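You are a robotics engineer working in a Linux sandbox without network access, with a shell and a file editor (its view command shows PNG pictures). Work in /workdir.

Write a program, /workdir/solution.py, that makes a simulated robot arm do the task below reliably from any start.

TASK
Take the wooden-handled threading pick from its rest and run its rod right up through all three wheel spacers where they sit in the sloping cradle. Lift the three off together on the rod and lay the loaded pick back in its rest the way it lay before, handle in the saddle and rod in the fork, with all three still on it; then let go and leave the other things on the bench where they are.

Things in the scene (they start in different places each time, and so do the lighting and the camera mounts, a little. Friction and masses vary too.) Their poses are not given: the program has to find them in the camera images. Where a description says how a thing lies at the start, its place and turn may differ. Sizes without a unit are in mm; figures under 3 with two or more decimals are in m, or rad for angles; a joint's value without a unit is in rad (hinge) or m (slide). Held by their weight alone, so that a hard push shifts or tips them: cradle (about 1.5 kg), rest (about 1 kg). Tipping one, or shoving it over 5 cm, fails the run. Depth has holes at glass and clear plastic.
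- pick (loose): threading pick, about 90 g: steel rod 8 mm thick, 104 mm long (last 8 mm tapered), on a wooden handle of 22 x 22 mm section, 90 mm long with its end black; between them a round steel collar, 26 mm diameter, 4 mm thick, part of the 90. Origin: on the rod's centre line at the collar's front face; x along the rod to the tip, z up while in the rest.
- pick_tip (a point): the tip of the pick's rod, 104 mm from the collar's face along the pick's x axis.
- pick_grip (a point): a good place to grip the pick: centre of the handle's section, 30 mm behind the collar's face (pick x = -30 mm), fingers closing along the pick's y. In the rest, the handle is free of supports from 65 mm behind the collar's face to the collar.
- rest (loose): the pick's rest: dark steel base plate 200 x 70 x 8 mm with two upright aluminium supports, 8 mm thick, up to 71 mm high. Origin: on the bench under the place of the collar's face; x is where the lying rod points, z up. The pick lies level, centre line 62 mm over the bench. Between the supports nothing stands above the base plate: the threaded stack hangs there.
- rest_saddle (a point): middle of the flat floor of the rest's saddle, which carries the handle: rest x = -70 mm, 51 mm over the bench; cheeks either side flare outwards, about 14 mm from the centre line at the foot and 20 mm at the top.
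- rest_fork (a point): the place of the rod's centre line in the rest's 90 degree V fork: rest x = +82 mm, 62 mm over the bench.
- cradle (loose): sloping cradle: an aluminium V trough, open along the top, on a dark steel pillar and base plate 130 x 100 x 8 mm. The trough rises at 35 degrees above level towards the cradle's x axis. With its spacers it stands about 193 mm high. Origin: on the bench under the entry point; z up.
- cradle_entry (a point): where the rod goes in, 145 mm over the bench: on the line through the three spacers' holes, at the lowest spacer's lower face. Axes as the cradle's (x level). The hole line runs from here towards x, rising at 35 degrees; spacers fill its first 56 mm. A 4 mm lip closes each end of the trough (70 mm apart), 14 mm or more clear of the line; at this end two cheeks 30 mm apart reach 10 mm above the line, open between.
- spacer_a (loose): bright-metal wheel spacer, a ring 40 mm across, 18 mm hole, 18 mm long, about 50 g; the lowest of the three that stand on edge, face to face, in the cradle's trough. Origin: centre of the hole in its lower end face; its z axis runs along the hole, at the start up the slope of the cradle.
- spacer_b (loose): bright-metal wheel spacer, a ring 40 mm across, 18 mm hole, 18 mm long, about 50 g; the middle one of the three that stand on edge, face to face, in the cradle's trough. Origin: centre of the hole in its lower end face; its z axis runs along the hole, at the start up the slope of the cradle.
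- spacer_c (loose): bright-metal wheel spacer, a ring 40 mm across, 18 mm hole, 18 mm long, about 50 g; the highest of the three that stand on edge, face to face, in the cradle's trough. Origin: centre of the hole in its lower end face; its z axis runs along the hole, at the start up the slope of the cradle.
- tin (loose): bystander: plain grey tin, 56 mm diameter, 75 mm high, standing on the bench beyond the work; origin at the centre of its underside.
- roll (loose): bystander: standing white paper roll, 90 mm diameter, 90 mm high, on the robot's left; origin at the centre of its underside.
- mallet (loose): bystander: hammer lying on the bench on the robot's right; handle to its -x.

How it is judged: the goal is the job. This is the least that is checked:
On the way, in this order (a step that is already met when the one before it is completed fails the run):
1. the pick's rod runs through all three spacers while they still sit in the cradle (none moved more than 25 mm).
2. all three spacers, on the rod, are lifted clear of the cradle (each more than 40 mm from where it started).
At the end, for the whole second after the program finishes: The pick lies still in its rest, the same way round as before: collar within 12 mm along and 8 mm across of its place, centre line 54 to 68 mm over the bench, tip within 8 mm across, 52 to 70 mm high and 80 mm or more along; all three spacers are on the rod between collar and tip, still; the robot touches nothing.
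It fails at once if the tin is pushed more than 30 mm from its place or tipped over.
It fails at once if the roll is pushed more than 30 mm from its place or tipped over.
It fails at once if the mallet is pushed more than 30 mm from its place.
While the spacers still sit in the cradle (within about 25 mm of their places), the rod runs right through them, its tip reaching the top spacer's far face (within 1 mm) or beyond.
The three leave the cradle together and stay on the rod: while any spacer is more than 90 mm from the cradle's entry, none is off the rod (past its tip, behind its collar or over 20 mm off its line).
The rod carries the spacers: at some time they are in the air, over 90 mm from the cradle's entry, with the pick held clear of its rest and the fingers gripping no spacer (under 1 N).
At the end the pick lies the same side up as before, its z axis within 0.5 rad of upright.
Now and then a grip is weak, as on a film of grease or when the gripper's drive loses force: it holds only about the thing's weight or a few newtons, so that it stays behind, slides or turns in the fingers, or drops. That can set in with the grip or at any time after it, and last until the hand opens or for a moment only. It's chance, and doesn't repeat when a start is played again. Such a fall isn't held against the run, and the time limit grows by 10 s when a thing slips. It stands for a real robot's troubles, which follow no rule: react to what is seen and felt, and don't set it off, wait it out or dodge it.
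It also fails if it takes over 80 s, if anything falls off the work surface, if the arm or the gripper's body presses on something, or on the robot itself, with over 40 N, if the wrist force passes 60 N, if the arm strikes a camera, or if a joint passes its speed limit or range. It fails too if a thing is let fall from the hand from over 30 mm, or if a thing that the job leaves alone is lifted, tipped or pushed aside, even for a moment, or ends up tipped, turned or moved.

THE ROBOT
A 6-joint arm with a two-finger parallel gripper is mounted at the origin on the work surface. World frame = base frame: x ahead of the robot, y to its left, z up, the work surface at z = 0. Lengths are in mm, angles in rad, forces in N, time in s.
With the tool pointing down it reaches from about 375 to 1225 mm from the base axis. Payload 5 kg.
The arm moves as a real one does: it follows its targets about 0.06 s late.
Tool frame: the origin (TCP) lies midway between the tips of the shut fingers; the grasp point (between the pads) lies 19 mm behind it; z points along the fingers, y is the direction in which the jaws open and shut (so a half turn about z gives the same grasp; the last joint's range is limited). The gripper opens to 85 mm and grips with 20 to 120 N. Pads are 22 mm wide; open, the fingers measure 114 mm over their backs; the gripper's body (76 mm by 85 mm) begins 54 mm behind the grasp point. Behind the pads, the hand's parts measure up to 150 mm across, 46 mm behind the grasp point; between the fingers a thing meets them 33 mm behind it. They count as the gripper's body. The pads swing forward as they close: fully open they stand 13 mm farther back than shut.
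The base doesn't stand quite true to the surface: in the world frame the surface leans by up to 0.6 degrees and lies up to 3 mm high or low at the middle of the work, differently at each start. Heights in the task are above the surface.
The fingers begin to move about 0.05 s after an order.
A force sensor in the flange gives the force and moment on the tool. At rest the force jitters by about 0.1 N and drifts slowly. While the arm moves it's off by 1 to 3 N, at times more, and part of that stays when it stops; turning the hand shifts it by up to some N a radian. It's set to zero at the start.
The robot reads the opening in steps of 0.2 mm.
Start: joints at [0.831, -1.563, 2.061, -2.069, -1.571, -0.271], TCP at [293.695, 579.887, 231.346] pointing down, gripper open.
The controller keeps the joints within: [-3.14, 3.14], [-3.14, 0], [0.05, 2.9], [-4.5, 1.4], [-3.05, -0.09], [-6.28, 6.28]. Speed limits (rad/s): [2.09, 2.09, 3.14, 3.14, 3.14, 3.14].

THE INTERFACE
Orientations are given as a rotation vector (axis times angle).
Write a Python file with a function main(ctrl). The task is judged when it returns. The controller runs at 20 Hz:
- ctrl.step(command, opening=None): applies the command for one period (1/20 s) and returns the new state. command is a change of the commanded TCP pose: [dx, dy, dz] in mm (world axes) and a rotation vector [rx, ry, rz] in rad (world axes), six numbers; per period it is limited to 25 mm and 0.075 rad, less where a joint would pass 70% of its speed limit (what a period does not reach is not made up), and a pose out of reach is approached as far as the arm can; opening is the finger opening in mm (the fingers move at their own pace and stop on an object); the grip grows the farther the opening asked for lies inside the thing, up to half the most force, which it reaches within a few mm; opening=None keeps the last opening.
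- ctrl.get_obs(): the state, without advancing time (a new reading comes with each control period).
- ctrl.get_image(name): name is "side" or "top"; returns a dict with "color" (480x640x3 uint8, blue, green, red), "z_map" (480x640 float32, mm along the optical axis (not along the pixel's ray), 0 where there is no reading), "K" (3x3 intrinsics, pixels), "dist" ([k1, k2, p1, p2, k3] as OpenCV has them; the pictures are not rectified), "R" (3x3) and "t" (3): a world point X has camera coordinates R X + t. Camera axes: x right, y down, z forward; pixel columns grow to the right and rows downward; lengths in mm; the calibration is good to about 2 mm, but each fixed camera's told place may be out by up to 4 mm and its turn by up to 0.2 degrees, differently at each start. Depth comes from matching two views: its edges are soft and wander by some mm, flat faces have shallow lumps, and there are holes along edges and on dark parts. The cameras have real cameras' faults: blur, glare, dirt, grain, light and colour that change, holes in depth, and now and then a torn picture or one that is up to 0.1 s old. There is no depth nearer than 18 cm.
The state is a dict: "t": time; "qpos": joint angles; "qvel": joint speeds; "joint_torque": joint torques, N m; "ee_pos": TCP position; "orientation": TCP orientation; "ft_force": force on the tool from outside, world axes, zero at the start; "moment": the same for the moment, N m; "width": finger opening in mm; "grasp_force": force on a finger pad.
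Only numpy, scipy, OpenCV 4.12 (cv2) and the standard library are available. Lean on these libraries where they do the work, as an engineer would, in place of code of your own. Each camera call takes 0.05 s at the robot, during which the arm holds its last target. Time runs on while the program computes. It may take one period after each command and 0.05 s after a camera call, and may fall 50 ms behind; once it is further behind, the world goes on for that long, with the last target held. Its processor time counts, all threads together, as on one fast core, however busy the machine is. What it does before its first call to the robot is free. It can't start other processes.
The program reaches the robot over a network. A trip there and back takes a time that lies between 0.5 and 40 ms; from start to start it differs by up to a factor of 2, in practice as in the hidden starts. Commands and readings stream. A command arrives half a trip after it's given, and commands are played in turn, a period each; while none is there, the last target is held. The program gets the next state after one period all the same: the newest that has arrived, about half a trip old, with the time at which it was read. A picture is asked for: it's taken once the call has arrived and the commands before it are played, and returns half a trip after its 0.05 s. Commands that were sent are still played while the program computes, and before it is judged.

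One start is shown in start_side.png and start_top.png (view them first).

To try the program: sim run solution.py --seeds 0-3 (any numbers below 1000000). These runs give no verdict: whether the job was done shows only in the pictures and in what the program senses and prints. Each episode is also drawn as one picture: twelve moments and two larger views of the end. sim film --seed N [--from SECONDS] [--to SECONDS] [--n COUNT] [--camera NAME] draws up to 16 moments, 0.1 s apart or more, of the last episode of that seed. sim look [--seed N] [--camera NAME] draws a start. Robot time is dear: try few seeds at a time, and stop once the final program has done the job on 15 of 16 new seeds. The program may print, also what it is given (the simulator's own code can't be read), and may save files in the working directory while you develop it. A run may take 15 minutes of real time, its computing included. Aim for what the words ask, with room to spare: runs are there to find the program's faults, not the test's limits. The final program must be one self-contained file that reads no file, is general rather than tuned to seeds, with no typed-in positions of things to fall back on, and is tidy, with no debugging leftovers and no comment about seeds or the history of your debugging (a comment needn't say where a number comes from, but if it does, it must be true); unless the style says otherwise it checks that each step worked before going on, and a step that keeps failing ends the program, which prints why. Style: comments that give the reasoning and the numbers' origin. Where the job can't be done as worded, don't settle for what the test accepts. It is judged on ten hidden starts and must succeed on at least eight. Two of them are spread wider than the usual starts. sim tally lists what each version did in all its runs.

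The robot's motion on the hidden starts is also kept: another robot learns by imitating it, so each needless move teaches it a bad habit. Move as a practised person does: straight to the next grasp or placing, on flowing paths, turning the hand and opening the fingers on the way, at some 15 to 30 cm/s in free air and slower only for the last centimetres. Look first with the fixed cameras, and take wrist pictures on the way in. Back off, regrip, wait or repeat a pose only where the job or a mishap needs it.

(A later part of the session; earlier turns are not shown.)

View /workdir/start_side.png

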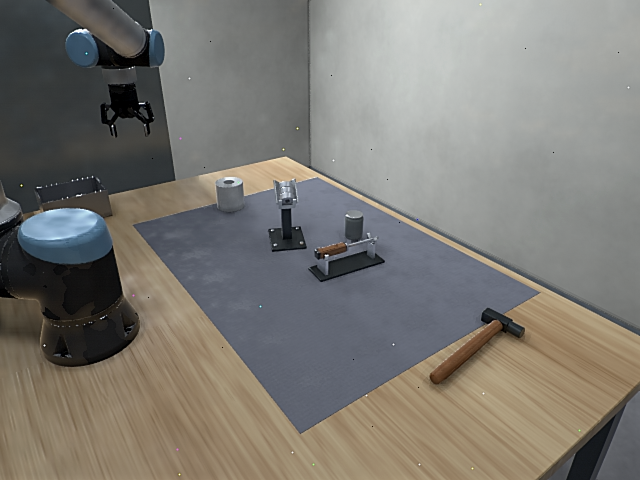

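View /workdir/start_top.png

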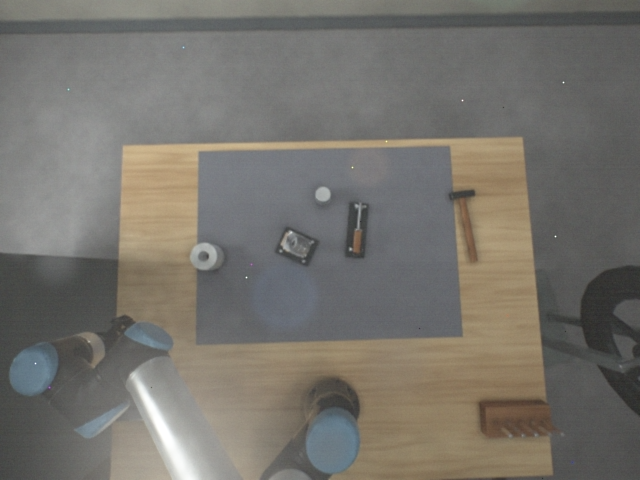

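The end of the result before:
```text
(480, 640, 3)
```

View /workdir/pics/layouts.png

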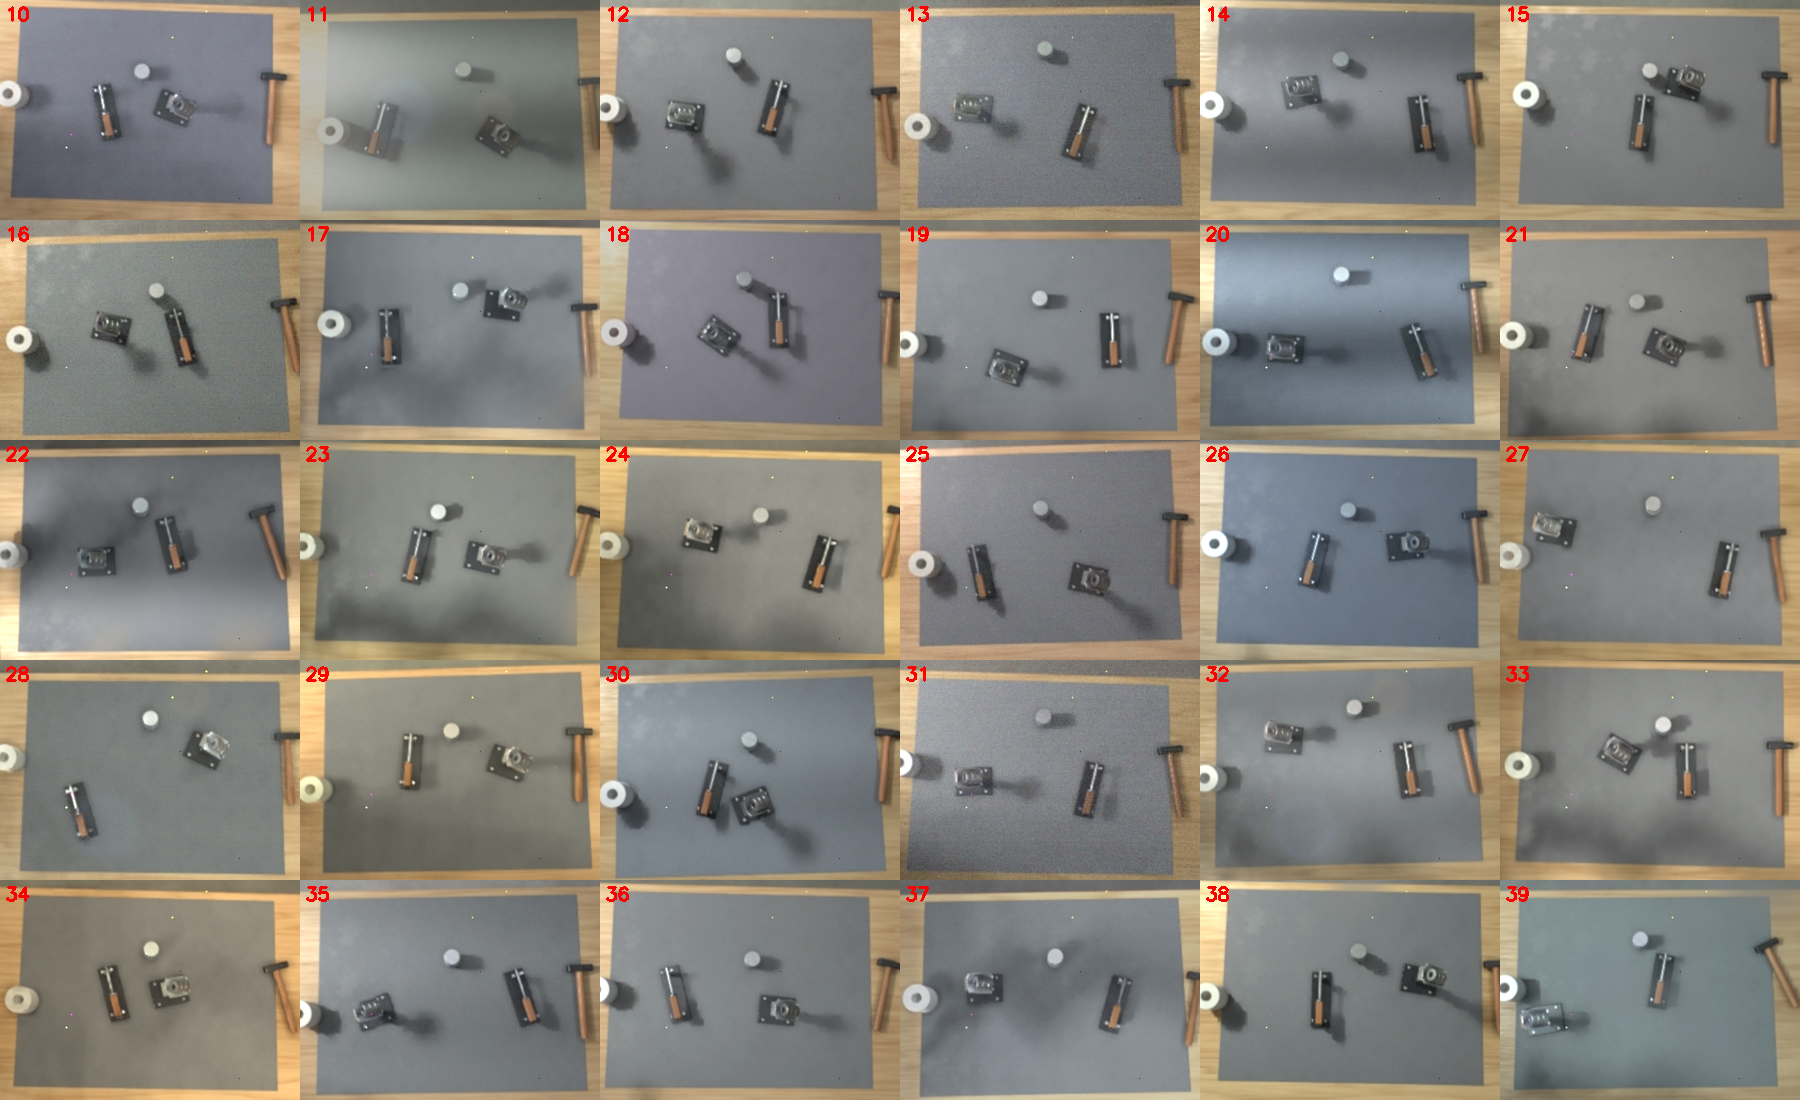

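```bash
cd /workdir; cat > p1.py <<'E'
import cv2
import numpy as np
from scipy import ndimage
from scipy.interpolate import BSpline
from scipy.optimize import least_squares
from scipy.spatial import cKDTree
from scipy.spatial.transform import Rotation

cv2.setNumThreads(1)


class Failure(Exception):
    """A step that cannot be made to work; the message says why."""


# --------------------------------------------------------------------------------------------
# Frames and shapes (mm, rad)
# --------------------------------------------------------------------------------------------

def frame(x=0.0, y=0.0, z=0.0, yaw=0.0, pitch=0.0, roll=0.0):
    """4x4 pose; a positive pitch raises the frame's x axis."""
    cy, sy, cp, sp = np.cos(yaw), np.sin(yaw), np.cos(pitch), np.sin(pitch)
    cr, sr = np.cos(roll), np.sin(roll)
    return np.array([[cy * cp, -sy * cr - cy * sp * sr, sy * sr - cy * sp * cr, x],
                     [sy * cp, cy * cr - sy * sp * sr, -cy * sr - sy * sp * cr, y],
                     [sp, cp * sr, cp * cr, z],
                     [0.0, 0.0, 0.0, 1.0]])


def coords(T):
    """The arguments of frame() that give T."""
    return np.array([*T[:3, 3], np.arctan2(T[1, 0], T[0, 0]),
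                     np.arcsin(np.clip(T[2, 0], -1, 1)), np.arctan2(T[2, 1], T[2, 2])])


def to_world(T, points):
    return np.asarray(points, float) @ T[:3, :3].T + T[:3, 3]


def to_local(T, points):
    return (points - T[:3, 3]) @ T[:3, :3]


def wrap(angle):
    return (angle + np.pi) % (2 * np.pi) - np.pi


class Part:
    """A box given by its x, y and z ranges in `base`, or the round bar along x that fills it."""

    def __init__(self, x, y, z, base=np.eye(4), bar=False):
        span = np.array([x, y, z], float)
        self.pose = base @ frame(*span.mean(1))
        self.half = (span[:, 1] - span[:, 0]) / 2
        self.bar = bar

    def distance(self, points):
        q = to_local(self.pose, points)
        if self.bar:
            q = np.stack([q[..., 0], np.hypot(q[..., 1], q[..., 2])], -1)
        q = np.abs(q) - self.half[:q.shape[-1]]
        return np.linalg.norm(np.maximum(q, 0), axis=-1) + np.minimum(q.max(-1), 0)


def bar(x0, x1, radius, base=np.eye(4)):
    return Part((x0, x1), (-radius, radius), (-radius, radius), base, bar=True)


def distance(parts, T, points):
    """Signed distance of world points from a shape standing at T."""
    local = to_local(T, points)
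    return np.min([part.distance(local) for part in parts], axis=0)


SLOPE = np.radians(35)
ROD_LENGTH, STACK_LENGTH, GRIP_X, LYING_HEIGHT = 104.0, 56.0, -30.0, 62.0
HOLE_LINE = frame(z=145, pitch=SLOPE)
HANDLE = Part((-90, -4), (-11, 11), (-11, 11))
ROD = bar(0, ROD_LENGTH, 4)
PICK = [HANDLE, bar(-4, 0, 13), ROD]
REST_PLATE = Part((-94, 106), (-35, 35), (0, 8))
REST = [REST_PLATE,
        Part((-74, -66), (-20, 20), (8, 51)),
        Part((-74, -66), (15, 24), (51, 70)), Part((-74, -66), (-24, -15), (51, 70)),
        Part((78, 86), (-13, 13), (8, 56)),
        Part((78, 86), (0, 20), (-4, 0), frame(z=56.3, roll=np.pi / 4)),
        Part((78, 86), (-20, 0), (-4, 0), frame(z=56.3, roll=-np.pi / 4))]
CRADLE_PLATE = Part((-20, 110), (-50, 50), (0, 8))
PILLAR = Part((30, 60), (-15, 15), (8, 125))
STACK = bar(0, STACK_LENGTH, 20, HOLE_LINE)
CRADLE = [CRADLE_PLATE, PILLAR,
          Part((-4, 74), (0, 42), (-4, 0), HOLE_LINE @ frame(z=-28.3, roll=np.pi / 4)),
          Part((-4, 74), (-42, 0), (-4, 0), HOLE_LINE @ frame(z=-28.3, roll=-np.pi / 4)),
          Part((-4, 0), (-25, 25), (-36, -14), HOLE_LINE), Part((70, 74), (-25, 25), (-36, -14), HOLE_LINE),
          Part((-4, 0), (15, 25), (-14, 10), HOLE_LINE), Part((-4, 0), (-25, -15), (-14, 10), HOLE_LINE)]
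LYING_PICK = [Part((-90, -4), (-11, 11), (51, 73)), bar(0, ROD_LENGTH, 4, frame(z=LYING_HEIGHT))]


# --------------------------------------------------------------------------------------------
# Pictures
# --------------------------------------------------------------------------------------------

CAMERAS = ("top", "side")
WORK_LOW, WORK_HIGH = np.array([200.0, -640.0]), np.array([1000.0, 640.0])
CELL = 4.0
RAYS = {}


class View:
    """A few pictures from one camera, merged; all geometry is by the camera's told calibration."""

    def __init__(self, ctrl, name, count):
        shots = [ctrl.get_image(name) for _ in range(count)]
        self.camera = CAMERAS.index(name)
        self.K, self.dist, self.R, self.t = (np.asarray(shots[0][k], float) for k in ("K", "dist", "R", "t"))
        self.centre = -self.R.T @ self.t
        self.color = middle([s["color"] for s in shots]).astype(np.float32)
        self.depth = middle([s["z_map"] for s in shots])

    def project(self, points):
        c = points @ self.R.T + self.t
        p = c[..., :2] / c[..., 2:]
        r2 = (p ** 2).sum(-1, keepdims=True)
        return p * (1 + r2 * (self.dist[0] + r2 * (self.dist[1] + r2 * self.dist[4]))) * np.diag(self.K)[:2] + self.K[:2, 2]

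    def cloud(self):
        if self.camera not in RAYS:
            pixels = np.mgrid[:480, :640][::-1].reshape(2, -1).T.astype(np.float32)
            rays = cv2.undistortPoints(pixels[:, None], self.K, self.dist)[:, 0]
            RAYS[self.camera] = (np.c_[rays, np.ones(len(rays))] @ self.R).astype(np.float32)
        depth = self.depth.reshape(-1, 1)
        points = RAYS[self.camera] * depth + self.centre.astype(np.float32)
        x, y, z = points.T
        return points[(depth[:, 0] > 0) & (x > WORK_LOW[0]) & (x < WORK_HIGH[0]) & (y > WORK_LOW[1]) & (y < WORK_HIGH[1]) & (z > -20)]

    def sample(self, image, points):
        uv = self.project(points).astype(np.float32).reshape(len(points), -1, 2)
        return cv2.remap(image, uv, None, cv2.INTER_CUBIC).reshape(points.shape[:-1] + image.shape[2:])

    def sees(self, points):
        """Which points have nothing measured well in front of them."""
        u, v = np.round(self.project(points)).astype(int).T
        inside = (u > 6) & (u < 633) & (v > 6) & (v < 473)
        near = np.arange(-1, 2)
        around = self.depth[np.clip(v, 1, 478)[:, None, None] + near[:, None], np.clip(u, 1, 638)[:, None, None] + near]
        own = (points @ self.R[2] + self.t[2])[:, None, None]
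        return inside & ~((around > 0) & (around < own - 25)).any((1, 2))


def middle(images):
    if len(images) < 3:
        return images[-1]
    a, b, c = images
    return np.maximum(np.minimum(a, b), np.minimum(np.maximum(a, b), c))


def bench_patches(cloud):
    """Median points of the bare bench, one per 100 mm square, and the plane z = (x, y, 1) . plane."""
    low = cloud[::3][cloud[::3, 2] < 18]
    square = (low[:, :2] - WORK_LOW) // 100 @ (100, 1)
    names, counts = np.unique(square, return_counts=True)
    names = names[counts > 60]
    patches = np.array([ndimage.median(low[:, k], square, names) for k in range(3)]).T
    A = np.c_[patches[:, :2], np.ones(len(patches))]
    plane = least_squares(lambda p: A @ p - patches[:, 2], np.zeros(3), jac=lambda p: A, loss="cauchy", f_scale=1.5).x
    return patches, plane


def height_map(points):
    size = np.ceil((WORK_HIGH - WORK_LOW) / CELL).astype(int) + 1
    grid = np.full(size, -99, np.float32)
    np.maximum.at(grid, tuple(np.round((points[:, :2] - WORK_LOW) / CELL).astype(int).T), points[:, 2])
    return np.maximum(np.where(grid > -99, grid, cv2.dilate(grid, np.ones((3, 3)))), 0)


class Template:
    """A shape's heights seen from above, to search a height map for its place and turn."""
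    REACH = 30

    def __init__(self, parts):
        line = CELL * np.arange(-self.REACH, self.REACH + 1)
        levels = np.arange(0.0, 200, 3)
        grid = np.stack(np.meshgrid(line, line, levels, indexing="ij"), -1)
        self.heights = ((distance(parts, np.eye(4), grid) < 1.5) * levels).max(-1).astype(np.float32)
        self.mask = cv2.dilate(np.uint8(self.heights > 0), np.ones((3, 3))).astype(np.float32)

    def find(self, heights):
        """(x, y, yaw) of the best match, and its squared error as a share of the bare bench's."""
        best = (np.inf, None)
        squares = heights ** 2
        for yaw in np.arange(-180, 180, 6.0):
            turn = cv2.getRotationMatrix2D((self.REACH, self.REACH), yaw, 1)
            shape, mask = (cv2.warpAffine(a, turn, a.shape) for a in (self.heights, self.mask))
            error = 1 + (cv2.filter2D(squares, -1, mask) - 2 * cv2.filter2D(heights, -1, shape)) / (shape ** 2).sum()
            cell = np.unravel_index(error.argmin(), error.shape)
            if error[cell] < best[0]:
                best = (error[cell], np.array([*(WORK_LOW + CELL * np.array(cell)), np.radians(yaw)]))
        return best[1], best[0]


def settle(parts, place, points):
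    """Refine (x, y, yaw) so that the shape's surface runs through the nearby depth points."""
    points = points[np.hypot(*(points[:, :2] - place[:2]).T) < 130]
    points = points[distance(parts, frame(*place[:2], yaw=place[2]), points) < 12]
    points = points[::len(points) // 700 + 1]
    return least_squares(lambda p: distance(parts, frame(*p[:2], yaw=p[2]), points), place,
                         loss="cauchy", f_scale=2.0, x_scale=(1, 1, 0.01), ftol=1e-3, max_nfev=12).x


def outline(part, eye):
    """Silhouette edges of a box for an eye in the body's frame: (end, end, inward hint)."""
    front = lambda axis, sign: sign * local[axis] > part.half[axis]
    local = to_local(part.pose, eye)
    for along, i, j in ((0, 1, 2), (1, 2, 0), (2, 0, 1)):
        for si in (-1, 1):
            for sj in (-1, 1):
                if front(i, si) != front(j, sj):
                    ends = np.zeros((2, 3))
                    ends[:, along], ends[:, i], ends[:, j] = (-1, 1), si, sj
                    yield along, to_world(part.pose, ends * part.half)
E
cat > t1.py <<'E'
from p1 import *
import pickle,time
class Fake:
    def __init__(s,k): s.d=pickle.load(open(f'data/s{k}.pkl','rb')); s.i=0
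    def get_image(s,n): s.i+=1; return s.d[n][s.i%len(s.d[n])]
def draw(v,items,c,w=50,h=50,s=8):
    u=v.project(np.array(c,float)).astype(int); x=np.pad(v.color,((100,100),(100,100),(0,0)))[u[1]-h+100:u[1]+h+100,u[0]-w+100:u[0]+w+100]; x=(x-x.min())/(x.max()-x.min())
    im=cv2.resize(np.uint8(255*x**.7),None,fx=s,fy=s,interpolation=cv2.INTER_CUBIC)
    f=lambda P:tuple(np.round((v.project(P)-[u[0]-w,u[1]-h]+.5)*s-.5).astype(int))
    for parts,T in items:
        for p in parts:
            if p.bar:
                a=np.linspace(0,6.283,25)
                for sx in(-1,1):
                    Q=to_world(T@p.pose,np.c_[0*a+sx*p.half[0],p.half[1]*np.cos(a),p.half[1]*np.sin(a)])
                    for A,B in zip(Q,Q[1:]): cv2.line(im,f(A),f(B),(0,0,255),1,16)
            else:
                for _,e in outline(p,to_local(T,v.centre)):
                    e=to_world(T,e); cv2.line(im,f(e[0]),f(e[1]),(0,255,0),1,16)
    return im,f
if __name__=='__main__':
  tc,tr=Template(CRADLE+[STACK]),Template(REST+LYING_PICK)
  A=[];B=[]
  for k in range(6):
    f=Fake(k);t0=time.process_time(); V=[View(f,n,3) for n in CAMERAS]; C=[v.cloud() for v in V]; t1=time.process_time()
    L=[];pls=[]
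    for c in C:
        _,pl=bench_patches(c); c=c.copy(); c[:,2]-=c[:,:2]@pl[:2]+pl[2]; L.append(c[c[:,2]<215]);pls.append(pl)
    t2=time.process_time(); H=height_map(L[0]); pc,ec=tc.find(H); pr,er=tr.find(H); t3=time.process_time()
    P=np.vstack(L);P=P[P[:,2]>5]
    qc=settle(CRADLE+[STACK],pc,P); qr=settle(REST+LYING_PICK,pr,P); t4=time.process_time()
    g=lambda p:np.r_[p[:2],np.degrees(p[2])].round(1)
    print(k,g(pc),g(qc),round(ec,2),g(pr),g(qr),round(er,2),np.diff([t0,t1,t2,t3,t4]).round(2))
    for v,pl,O in zip(V,pls,(A,B)):
        Tc=frame(*qc[:2],qc[:2]@pl[:2]+pl[2],qc[2]);Tr=frame(*qr[:2],qr[:2]@pl[:2]+pl[2],qr[2])
        O.append(np.vstack([draw(v,[(CRADLE+[STACK],Tc)],to_world(Tc,[45,0,90]),40,46,7)[0],draw(v,[(REST+LYING_PICK,Tr)],to_world(Tr,[0,0,35]),40,30,7)[0]]))
  cv2.imwrite('pics/o.png',np.vstack([np.hstack(B[:3]),np.hstack(B[3:])]))
E
python3 t1.py
```

View /workdir/pics/o.png

```text
0 [ 616. -220. -120.] [ 610.  -213.3 -112.8] 0.08 [544. 312.  12.] [541.1 309.7  10.1] 0.17 [1.67 0.41 4.63 0.07]
1 [584. 112.  90.] [590.1 104.3  96.5] 0.08 [580. -44.  -6.] [590.1 -49.9  -2.6] 0.17 [0.02 0.04 4.55 0.09]
2 [ 432. -248.   54.] [ 436.3 -237.2   52.8] 0.1 [596. 188. -18.] [589.9 189.6 -18.3] 0.12 [0.03 0.04 3.96 0.06]
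3 [428. 324. -78.] [428.4 322.3 -79. ] 0.09 [ 504. -136.  -18.] [ 502.9 -131.9  -16.1] 0.11 [0.02 0.03 3.63 0.05]
4 [688. -84.  78.] [683.5 -85.5  77.1] 0.08 [508.  80. -12.] [508.1  81.  -13.7] 0.14 [0.02 0.02 3.5  0.04]
5 [400. 364. -96.] [393.2 358.6 -95.7] 0.09 [ 576. -124.  -18.] [ 566.3 -126.7  -17.4] 0.11 [0.02 0.03 3.58 0.05]
```

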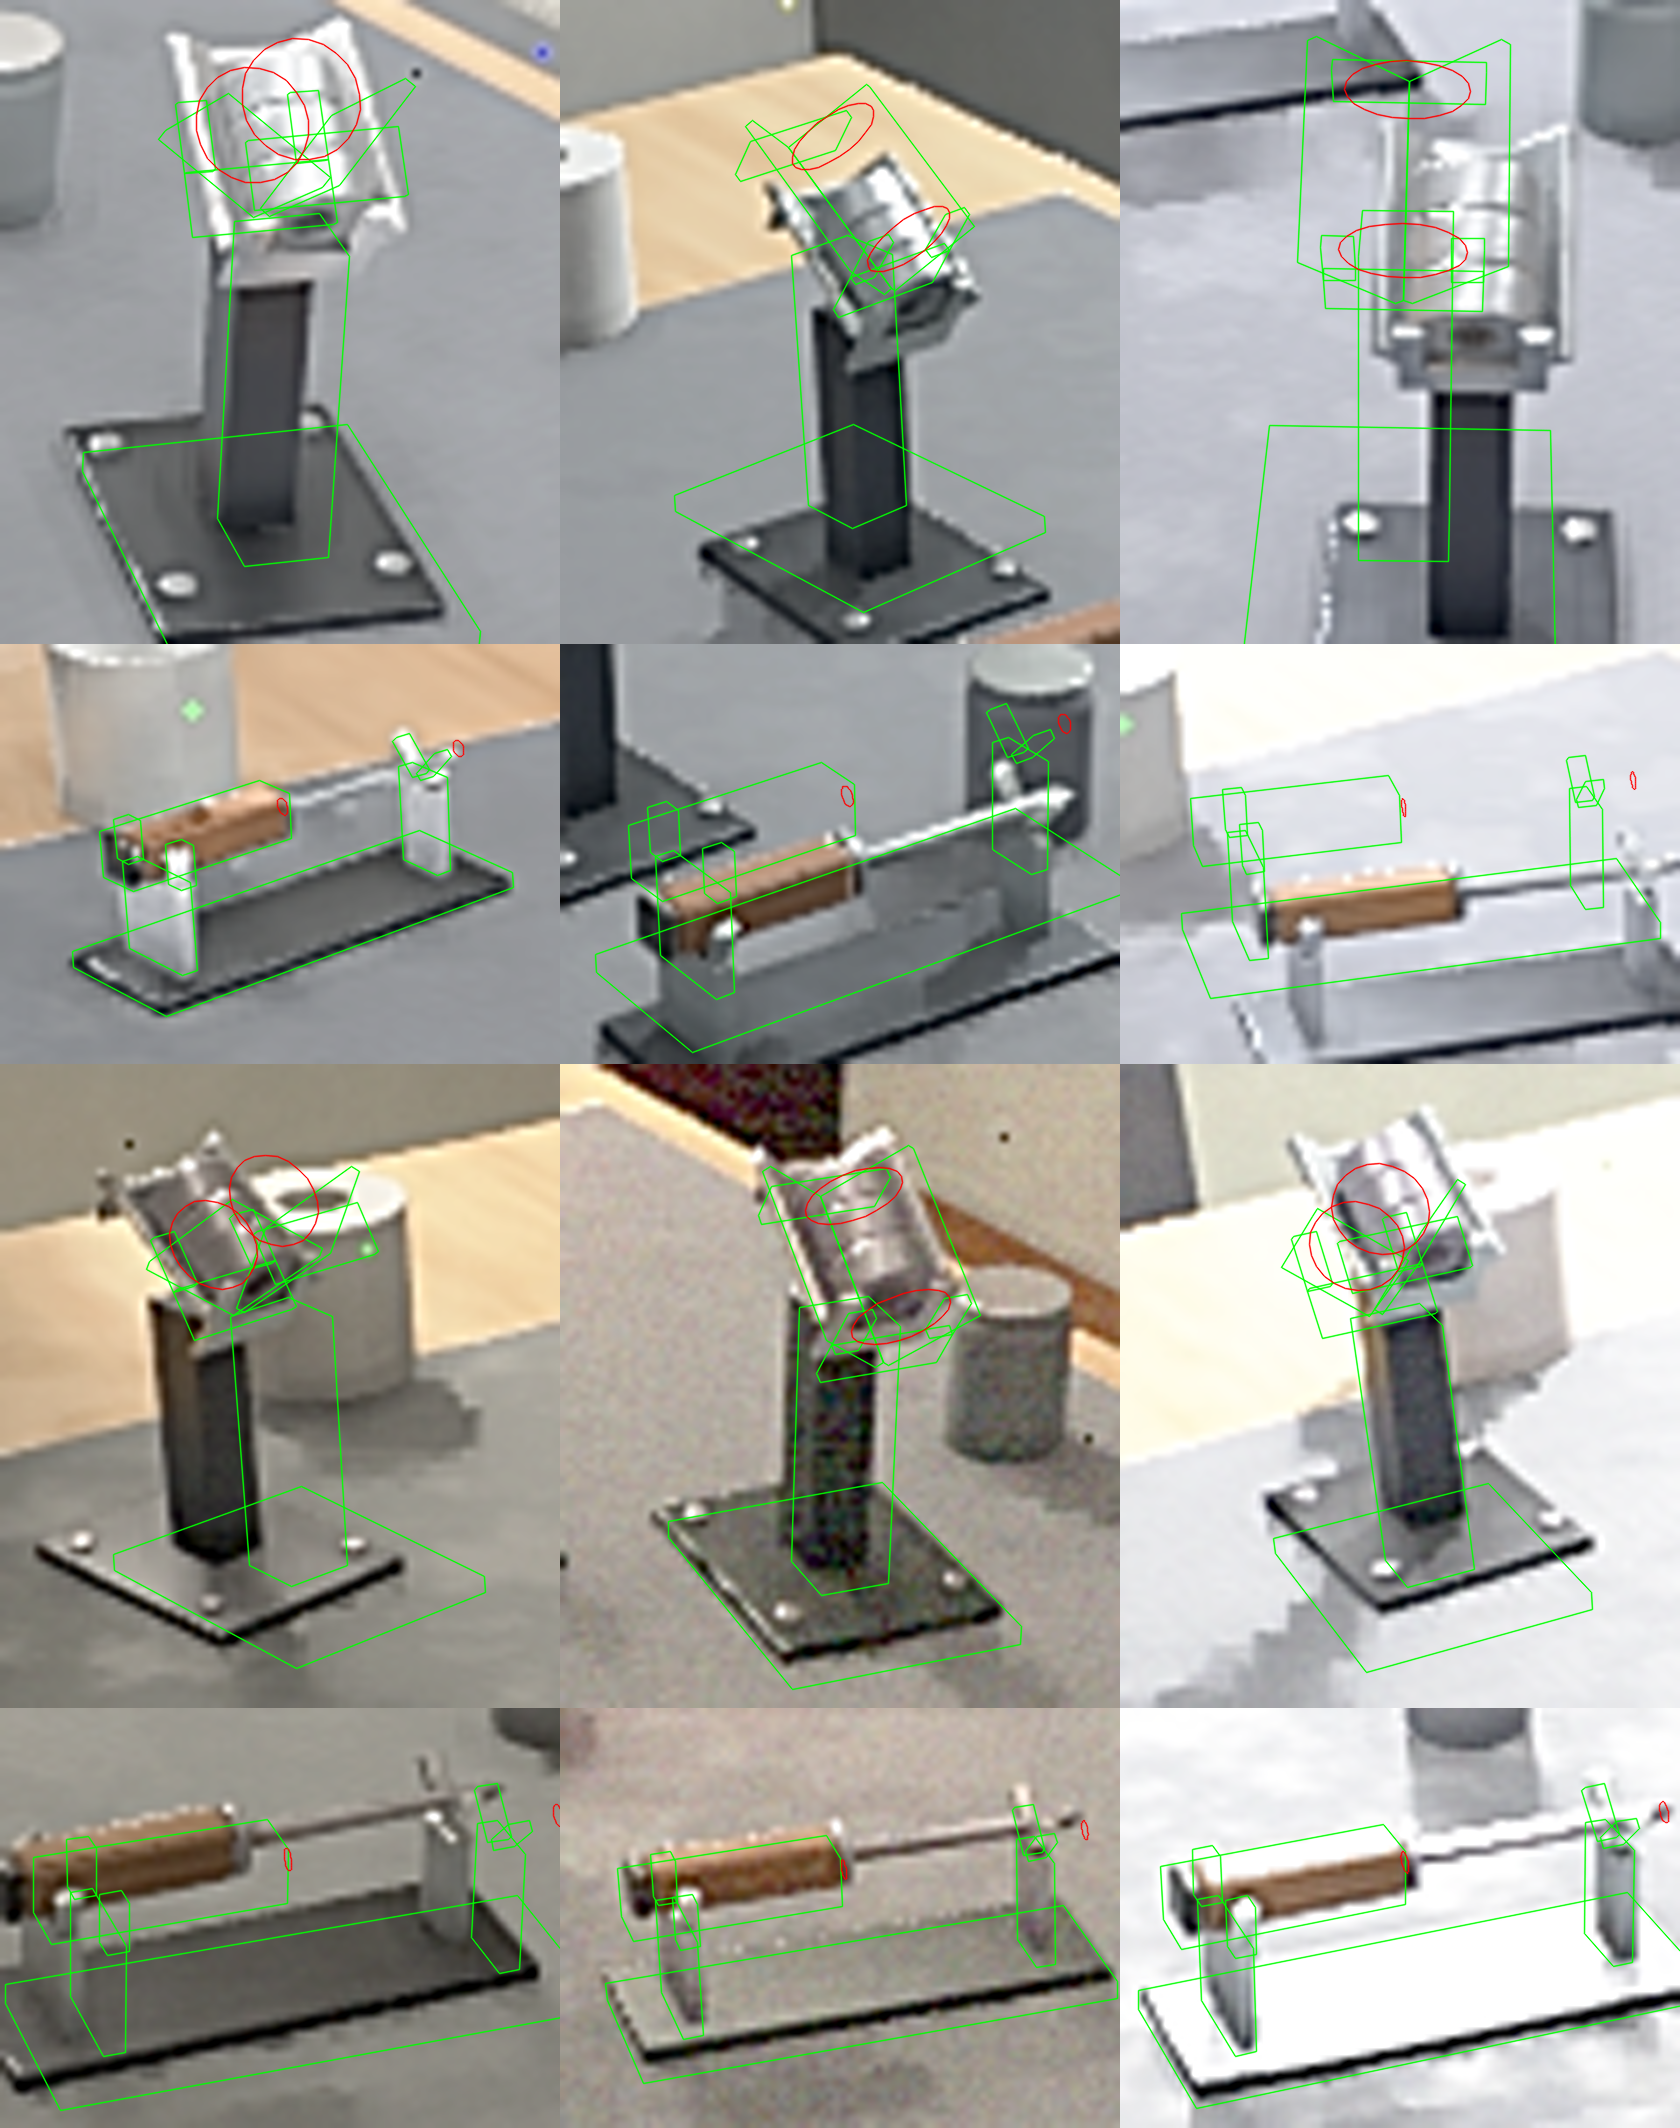

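```bash
cd /workdir; cat > t0.py <<'E'
from t1 import *
f=Fake(1);V=[View(f,n,3) for n in CAMERAS]; C=[v.cloud() for v in V]
for c in C:
    p,pl=bench_patches(c);print(pl,len(p)); print(np.c_[p,p[:,2]-p[:,:2]@pl[:2]-pl[2]].round()[::4].T)
H=height_map(C[0][C[0][:,2]<215]).astype(np.float32);print(H.dtype,H.shape)
k=np.random.rand(61,61).astype(np.float32)
for fn in(lambda:cv2.filter2D(H,-1,k),lambda:cv2.matchTemplate(H,k,cv2.TM_CCORR),lambda:cv2.matchTemplate(H[:80,:80],k,cv2.TM_CCORR),lambda:cv2.matchTemplate(H[::2,::2].copy(),k[::2,::2].copy(),cv2.TM_CCORR)):
    t=time.process_time();[fn() for i in range(20)];print((time.process_time()-t)/20)
cv2.imwrite('pics/o.png',cv2.resize(np.uint8(H),None,fx=4,fy=4,interpolation=0))
E
python3 t0.py; OPENBLAS_NUM_THREADS=1 python3 t1.py; env | grep -i thread
```

```text
[-1.06629862e-02  2.16916623e-03  5.26565521e+00] 103
[[ 249.  250.  249.  350.  350.  350.  351.  450.  450.  448.  549.  552.
   550.  649.  646.  651.  752.  749.  750.  751.  851.  847.  850.  919.
   922.  919.]
 [-590. -189.  210. -591. -191.  210.  599. -289.  112.  510. -390.   13.
   409. -478. -100.  311. -590. -190.  209.  601. -290.  109.  510. -392.
    10.  409.]
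 [   0.    2.    3.   -0.    1.    2.    3.   -0.    1.    2.   -2.    0.
     0.   -1.   -1.   -1.   -4.   -3.   -3.   -2.   -5.   -4.   -3.   -6.
    -5.   -3.]
 [  -1.   -0.   -0.   -1.    0.   -0.    0.   -0.    1.    0.   -0.    1.
     0.    1.    1.    0.   -0.    0.   -0.   -0.   -0.   -0.   -0.   -1.
    -0.    0.]]
[-1.00105090e-02 -1.40719205e-03  5.07669033e+00] 90
[[ 262.  247.  248.  249.  348.  350.  348.  445.  449.  450.  545.  547.
   550.  647.  651.  671.  758.  749.  765.  849.  872.  918.  918.]
 [-571. -193.  208.  599. -293.  108.  512. -389.    8.  405. -503.  -93.
   310. -595. -193.  202. -484.  -93.  294. -289.   96. -594. -194.]
 [   3.    3.    3.    1.    2.    1.   -1.    1.    0.   -1.    1.    3.
    -1.   -0.   -3.   -2.   -2.   -2.   -2.   -5.   -2.   -4.   -5.]
 [  -0.    0.    1.   -1.    0.   -0.   -2.   -0.   -0.   -1.    0.    3.
     0.    0.   -1.    0.   -0.    0.    1.   -2.    1.   -1.   -1.]]
float32 (201, 321)
0.0292857338
0.0008976398000000163
0.0020592269499999814
0.00017412249999999575
0 [ 616. -220. -120.] [ 610.  -213.3 -112.8] 0.08 [544. 312.  12.] [541.1 309.7  10.1] 0.17 [0.12 0.03 3.63 0.04]
1 [584. 112.  90.] [590.1 104.3  96.5] 0.08 [580. -44.  -6.] [590.1 -49.9  -2.6] 0.17 [0.02 0.03 3.82 0.06]
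2 [ 432. -248.   54.] [ 436.3 -237.2   52.8] 0.1 [596. 188. -18.] [589.9 189.6 -18.3] 0.12 [0.02 0.03 3.34 0.05]
3 [428. 324. -78.] [428.4 322.3 -79. ] 0.09 [ 504. -136.  -18.] [ 502.9 -131.9  -16.1] 0.11 [0.02 0.03 3.16 0.03]
4 [688. -84.  78.] [683.5 -85.5  77.1] 0.08 [508.  80. -12.] [508.1  81.  -13.7] 0.14 [0.03 0.03 4.02 0.06]
5 [400. 364. -96.] [393.2 358.6 -95.7] 0.09 [ 576. -124.  -18.] [ 566.3 -126.7  -17.4] 0.11 [0.02 0.03 4.07 0.06]
```

```bash
cd /workdir; python3 - <<'E'
s=open('p1.py').read()
s=s.replace("(np.c_[rays, np.ones(len(rays))] @ self.R).astype(np.float32)","np.c_[rays, np.ones(len(rays))].astype(np.float32)")
s=s.replace("points = RAYS[self.camera] * depth + self.centre.astype(np.float32)","points = RAYS[self.camera] * depth @ np.float32(self.R) + np.float32(self.centre)")
a=s.index("        best = (np.inf, None)"); b=s.index("def settle")
s=s[:a]+'''        heights = np.pad(heights, self.REACH)

        def search(heights, stride, yaws):
            squares, best = heights ** 2, (np.inf,)
            for yaw in yaws:
                turn = cv2.getRotationMatrix2D((self.REACH, self.REACH), yaw, 1)
                shape, mask = (cv2.warpAffine(a, turn, a.shape)[::stride, ::stride] for a in (self.heights, self.mask))
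                error = 1 + (cv2.matchTemplate(squares, mask, cv2.TM_CCORR)
                             - 2 * cv2.matchTemplate(heights, shape, cv2.TM_CCORR)) / (shape ** 2).sum()
                best = min(best, (error.min(), yaw, *np.unravel_index(error.argmin(), error.shape)))
            return best

        _, _, i, j = search(heights[::2, ::2], 2, range(-180, 180, 12))
        return search(heights,1,range(-180,180,6))

'''+s[b:]
s=s.replace('''        _, _, i, j = search(heights[::2, ::2], 2, range(-180, 180, 12))
        return search(heights,1,range(-180,180,6))
''','''        _, _, i, j = search(heights[::2, ::2], 2, range(-180, 180, 12))
        i, j, size = max(2 * i - 6, 0), max(2 * j - 6, 0), 2 * self.REACH + 13
        error, yaw, di, dj = search(heights[i:i + size, j:j + size], 1, range(-180, 180, 6))
        return np.array([*(WORK_LOW + CELL * np.array([i + di, j + dj])), np.radians(yaw)]), error
''')
s=s.replace("def __init__(self, parts):\n        line","def __init__(self, parts, middle):\n        self.middle = middle\n        line")
s=s.replace("np.meshgrid(line, line, levels","np.meshgrid(line + middle, line, levels")
s=s.replace("        return np.array([*(WORK_LOW + CELL * np.array([i + di, j + dj])), np.radians(yaw)]), error","""        yaw = np.radians(yaw)
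        place = WORK_LOW + CELL * np.array([i + di, j + dj]) - self.middle * np.array([np.cos(yaw), np.sin(yaw)])
        return np.array([*place, yaw]), error""")
open('p1.py','w').write(s)
E
sed -i 's/Template(CRADLE+\[STACK\]),Template(REST+LYING_PICK)/Template(CRADLE+[STACK],35),Template(REST+LYING_PICK,6)/' t1.py; export OPENBLAS_NUM_THREADS=1; python3 t1.py
```

View /workdir/pics/o.png

```text
0 [ 585.8 -280.    66. ] [ 581.  -278.    66.6] 0.09 [546.1 310.8  12. ] [541.2 309.9   9.7] 0.19 [0.1  0.04 0.55 0.05]
1 [580.3 105.2  84. ] [584.2  96.5  89.9] 0.09 [582.  -51.4  -6. ] [583.6 -55.9  -2.5] 0.14 [0.02 0.03 0.55 0.06]
2 [ 443.4 -272.3   54. ] [ 444.7 -261.7   51.3] 0.1 [602.3 161.9 -18. ] [601.7 162.7 -19.5] 0.1 [0.03 0.04 0.62 0.06]
3 [404.7 330.2 -78. ] [407.8 331.2 -80.6] 0.09 [ 490.1 -122.8  -12. ] [ 491.6 -119.1  -13.9] 0.14 [0.03 0.04 0.6  0.06]
4 [696.7 -66.2  78. ] [691.  -70.7  80.8] 0.08 [518.1  97.2 -12. ] [514.   92.1 -11.1] 0.09 [0.03 0.04 0.64 0.08]
5 [395.7 350.8 -96. ] [394.3 346.7 -88.3] 0.09 [ 566.3 -138.1  -18. ] [ 564.8 -132.2  -17.9] 0.13 [0.02 0.04 0.59 0.07]
```

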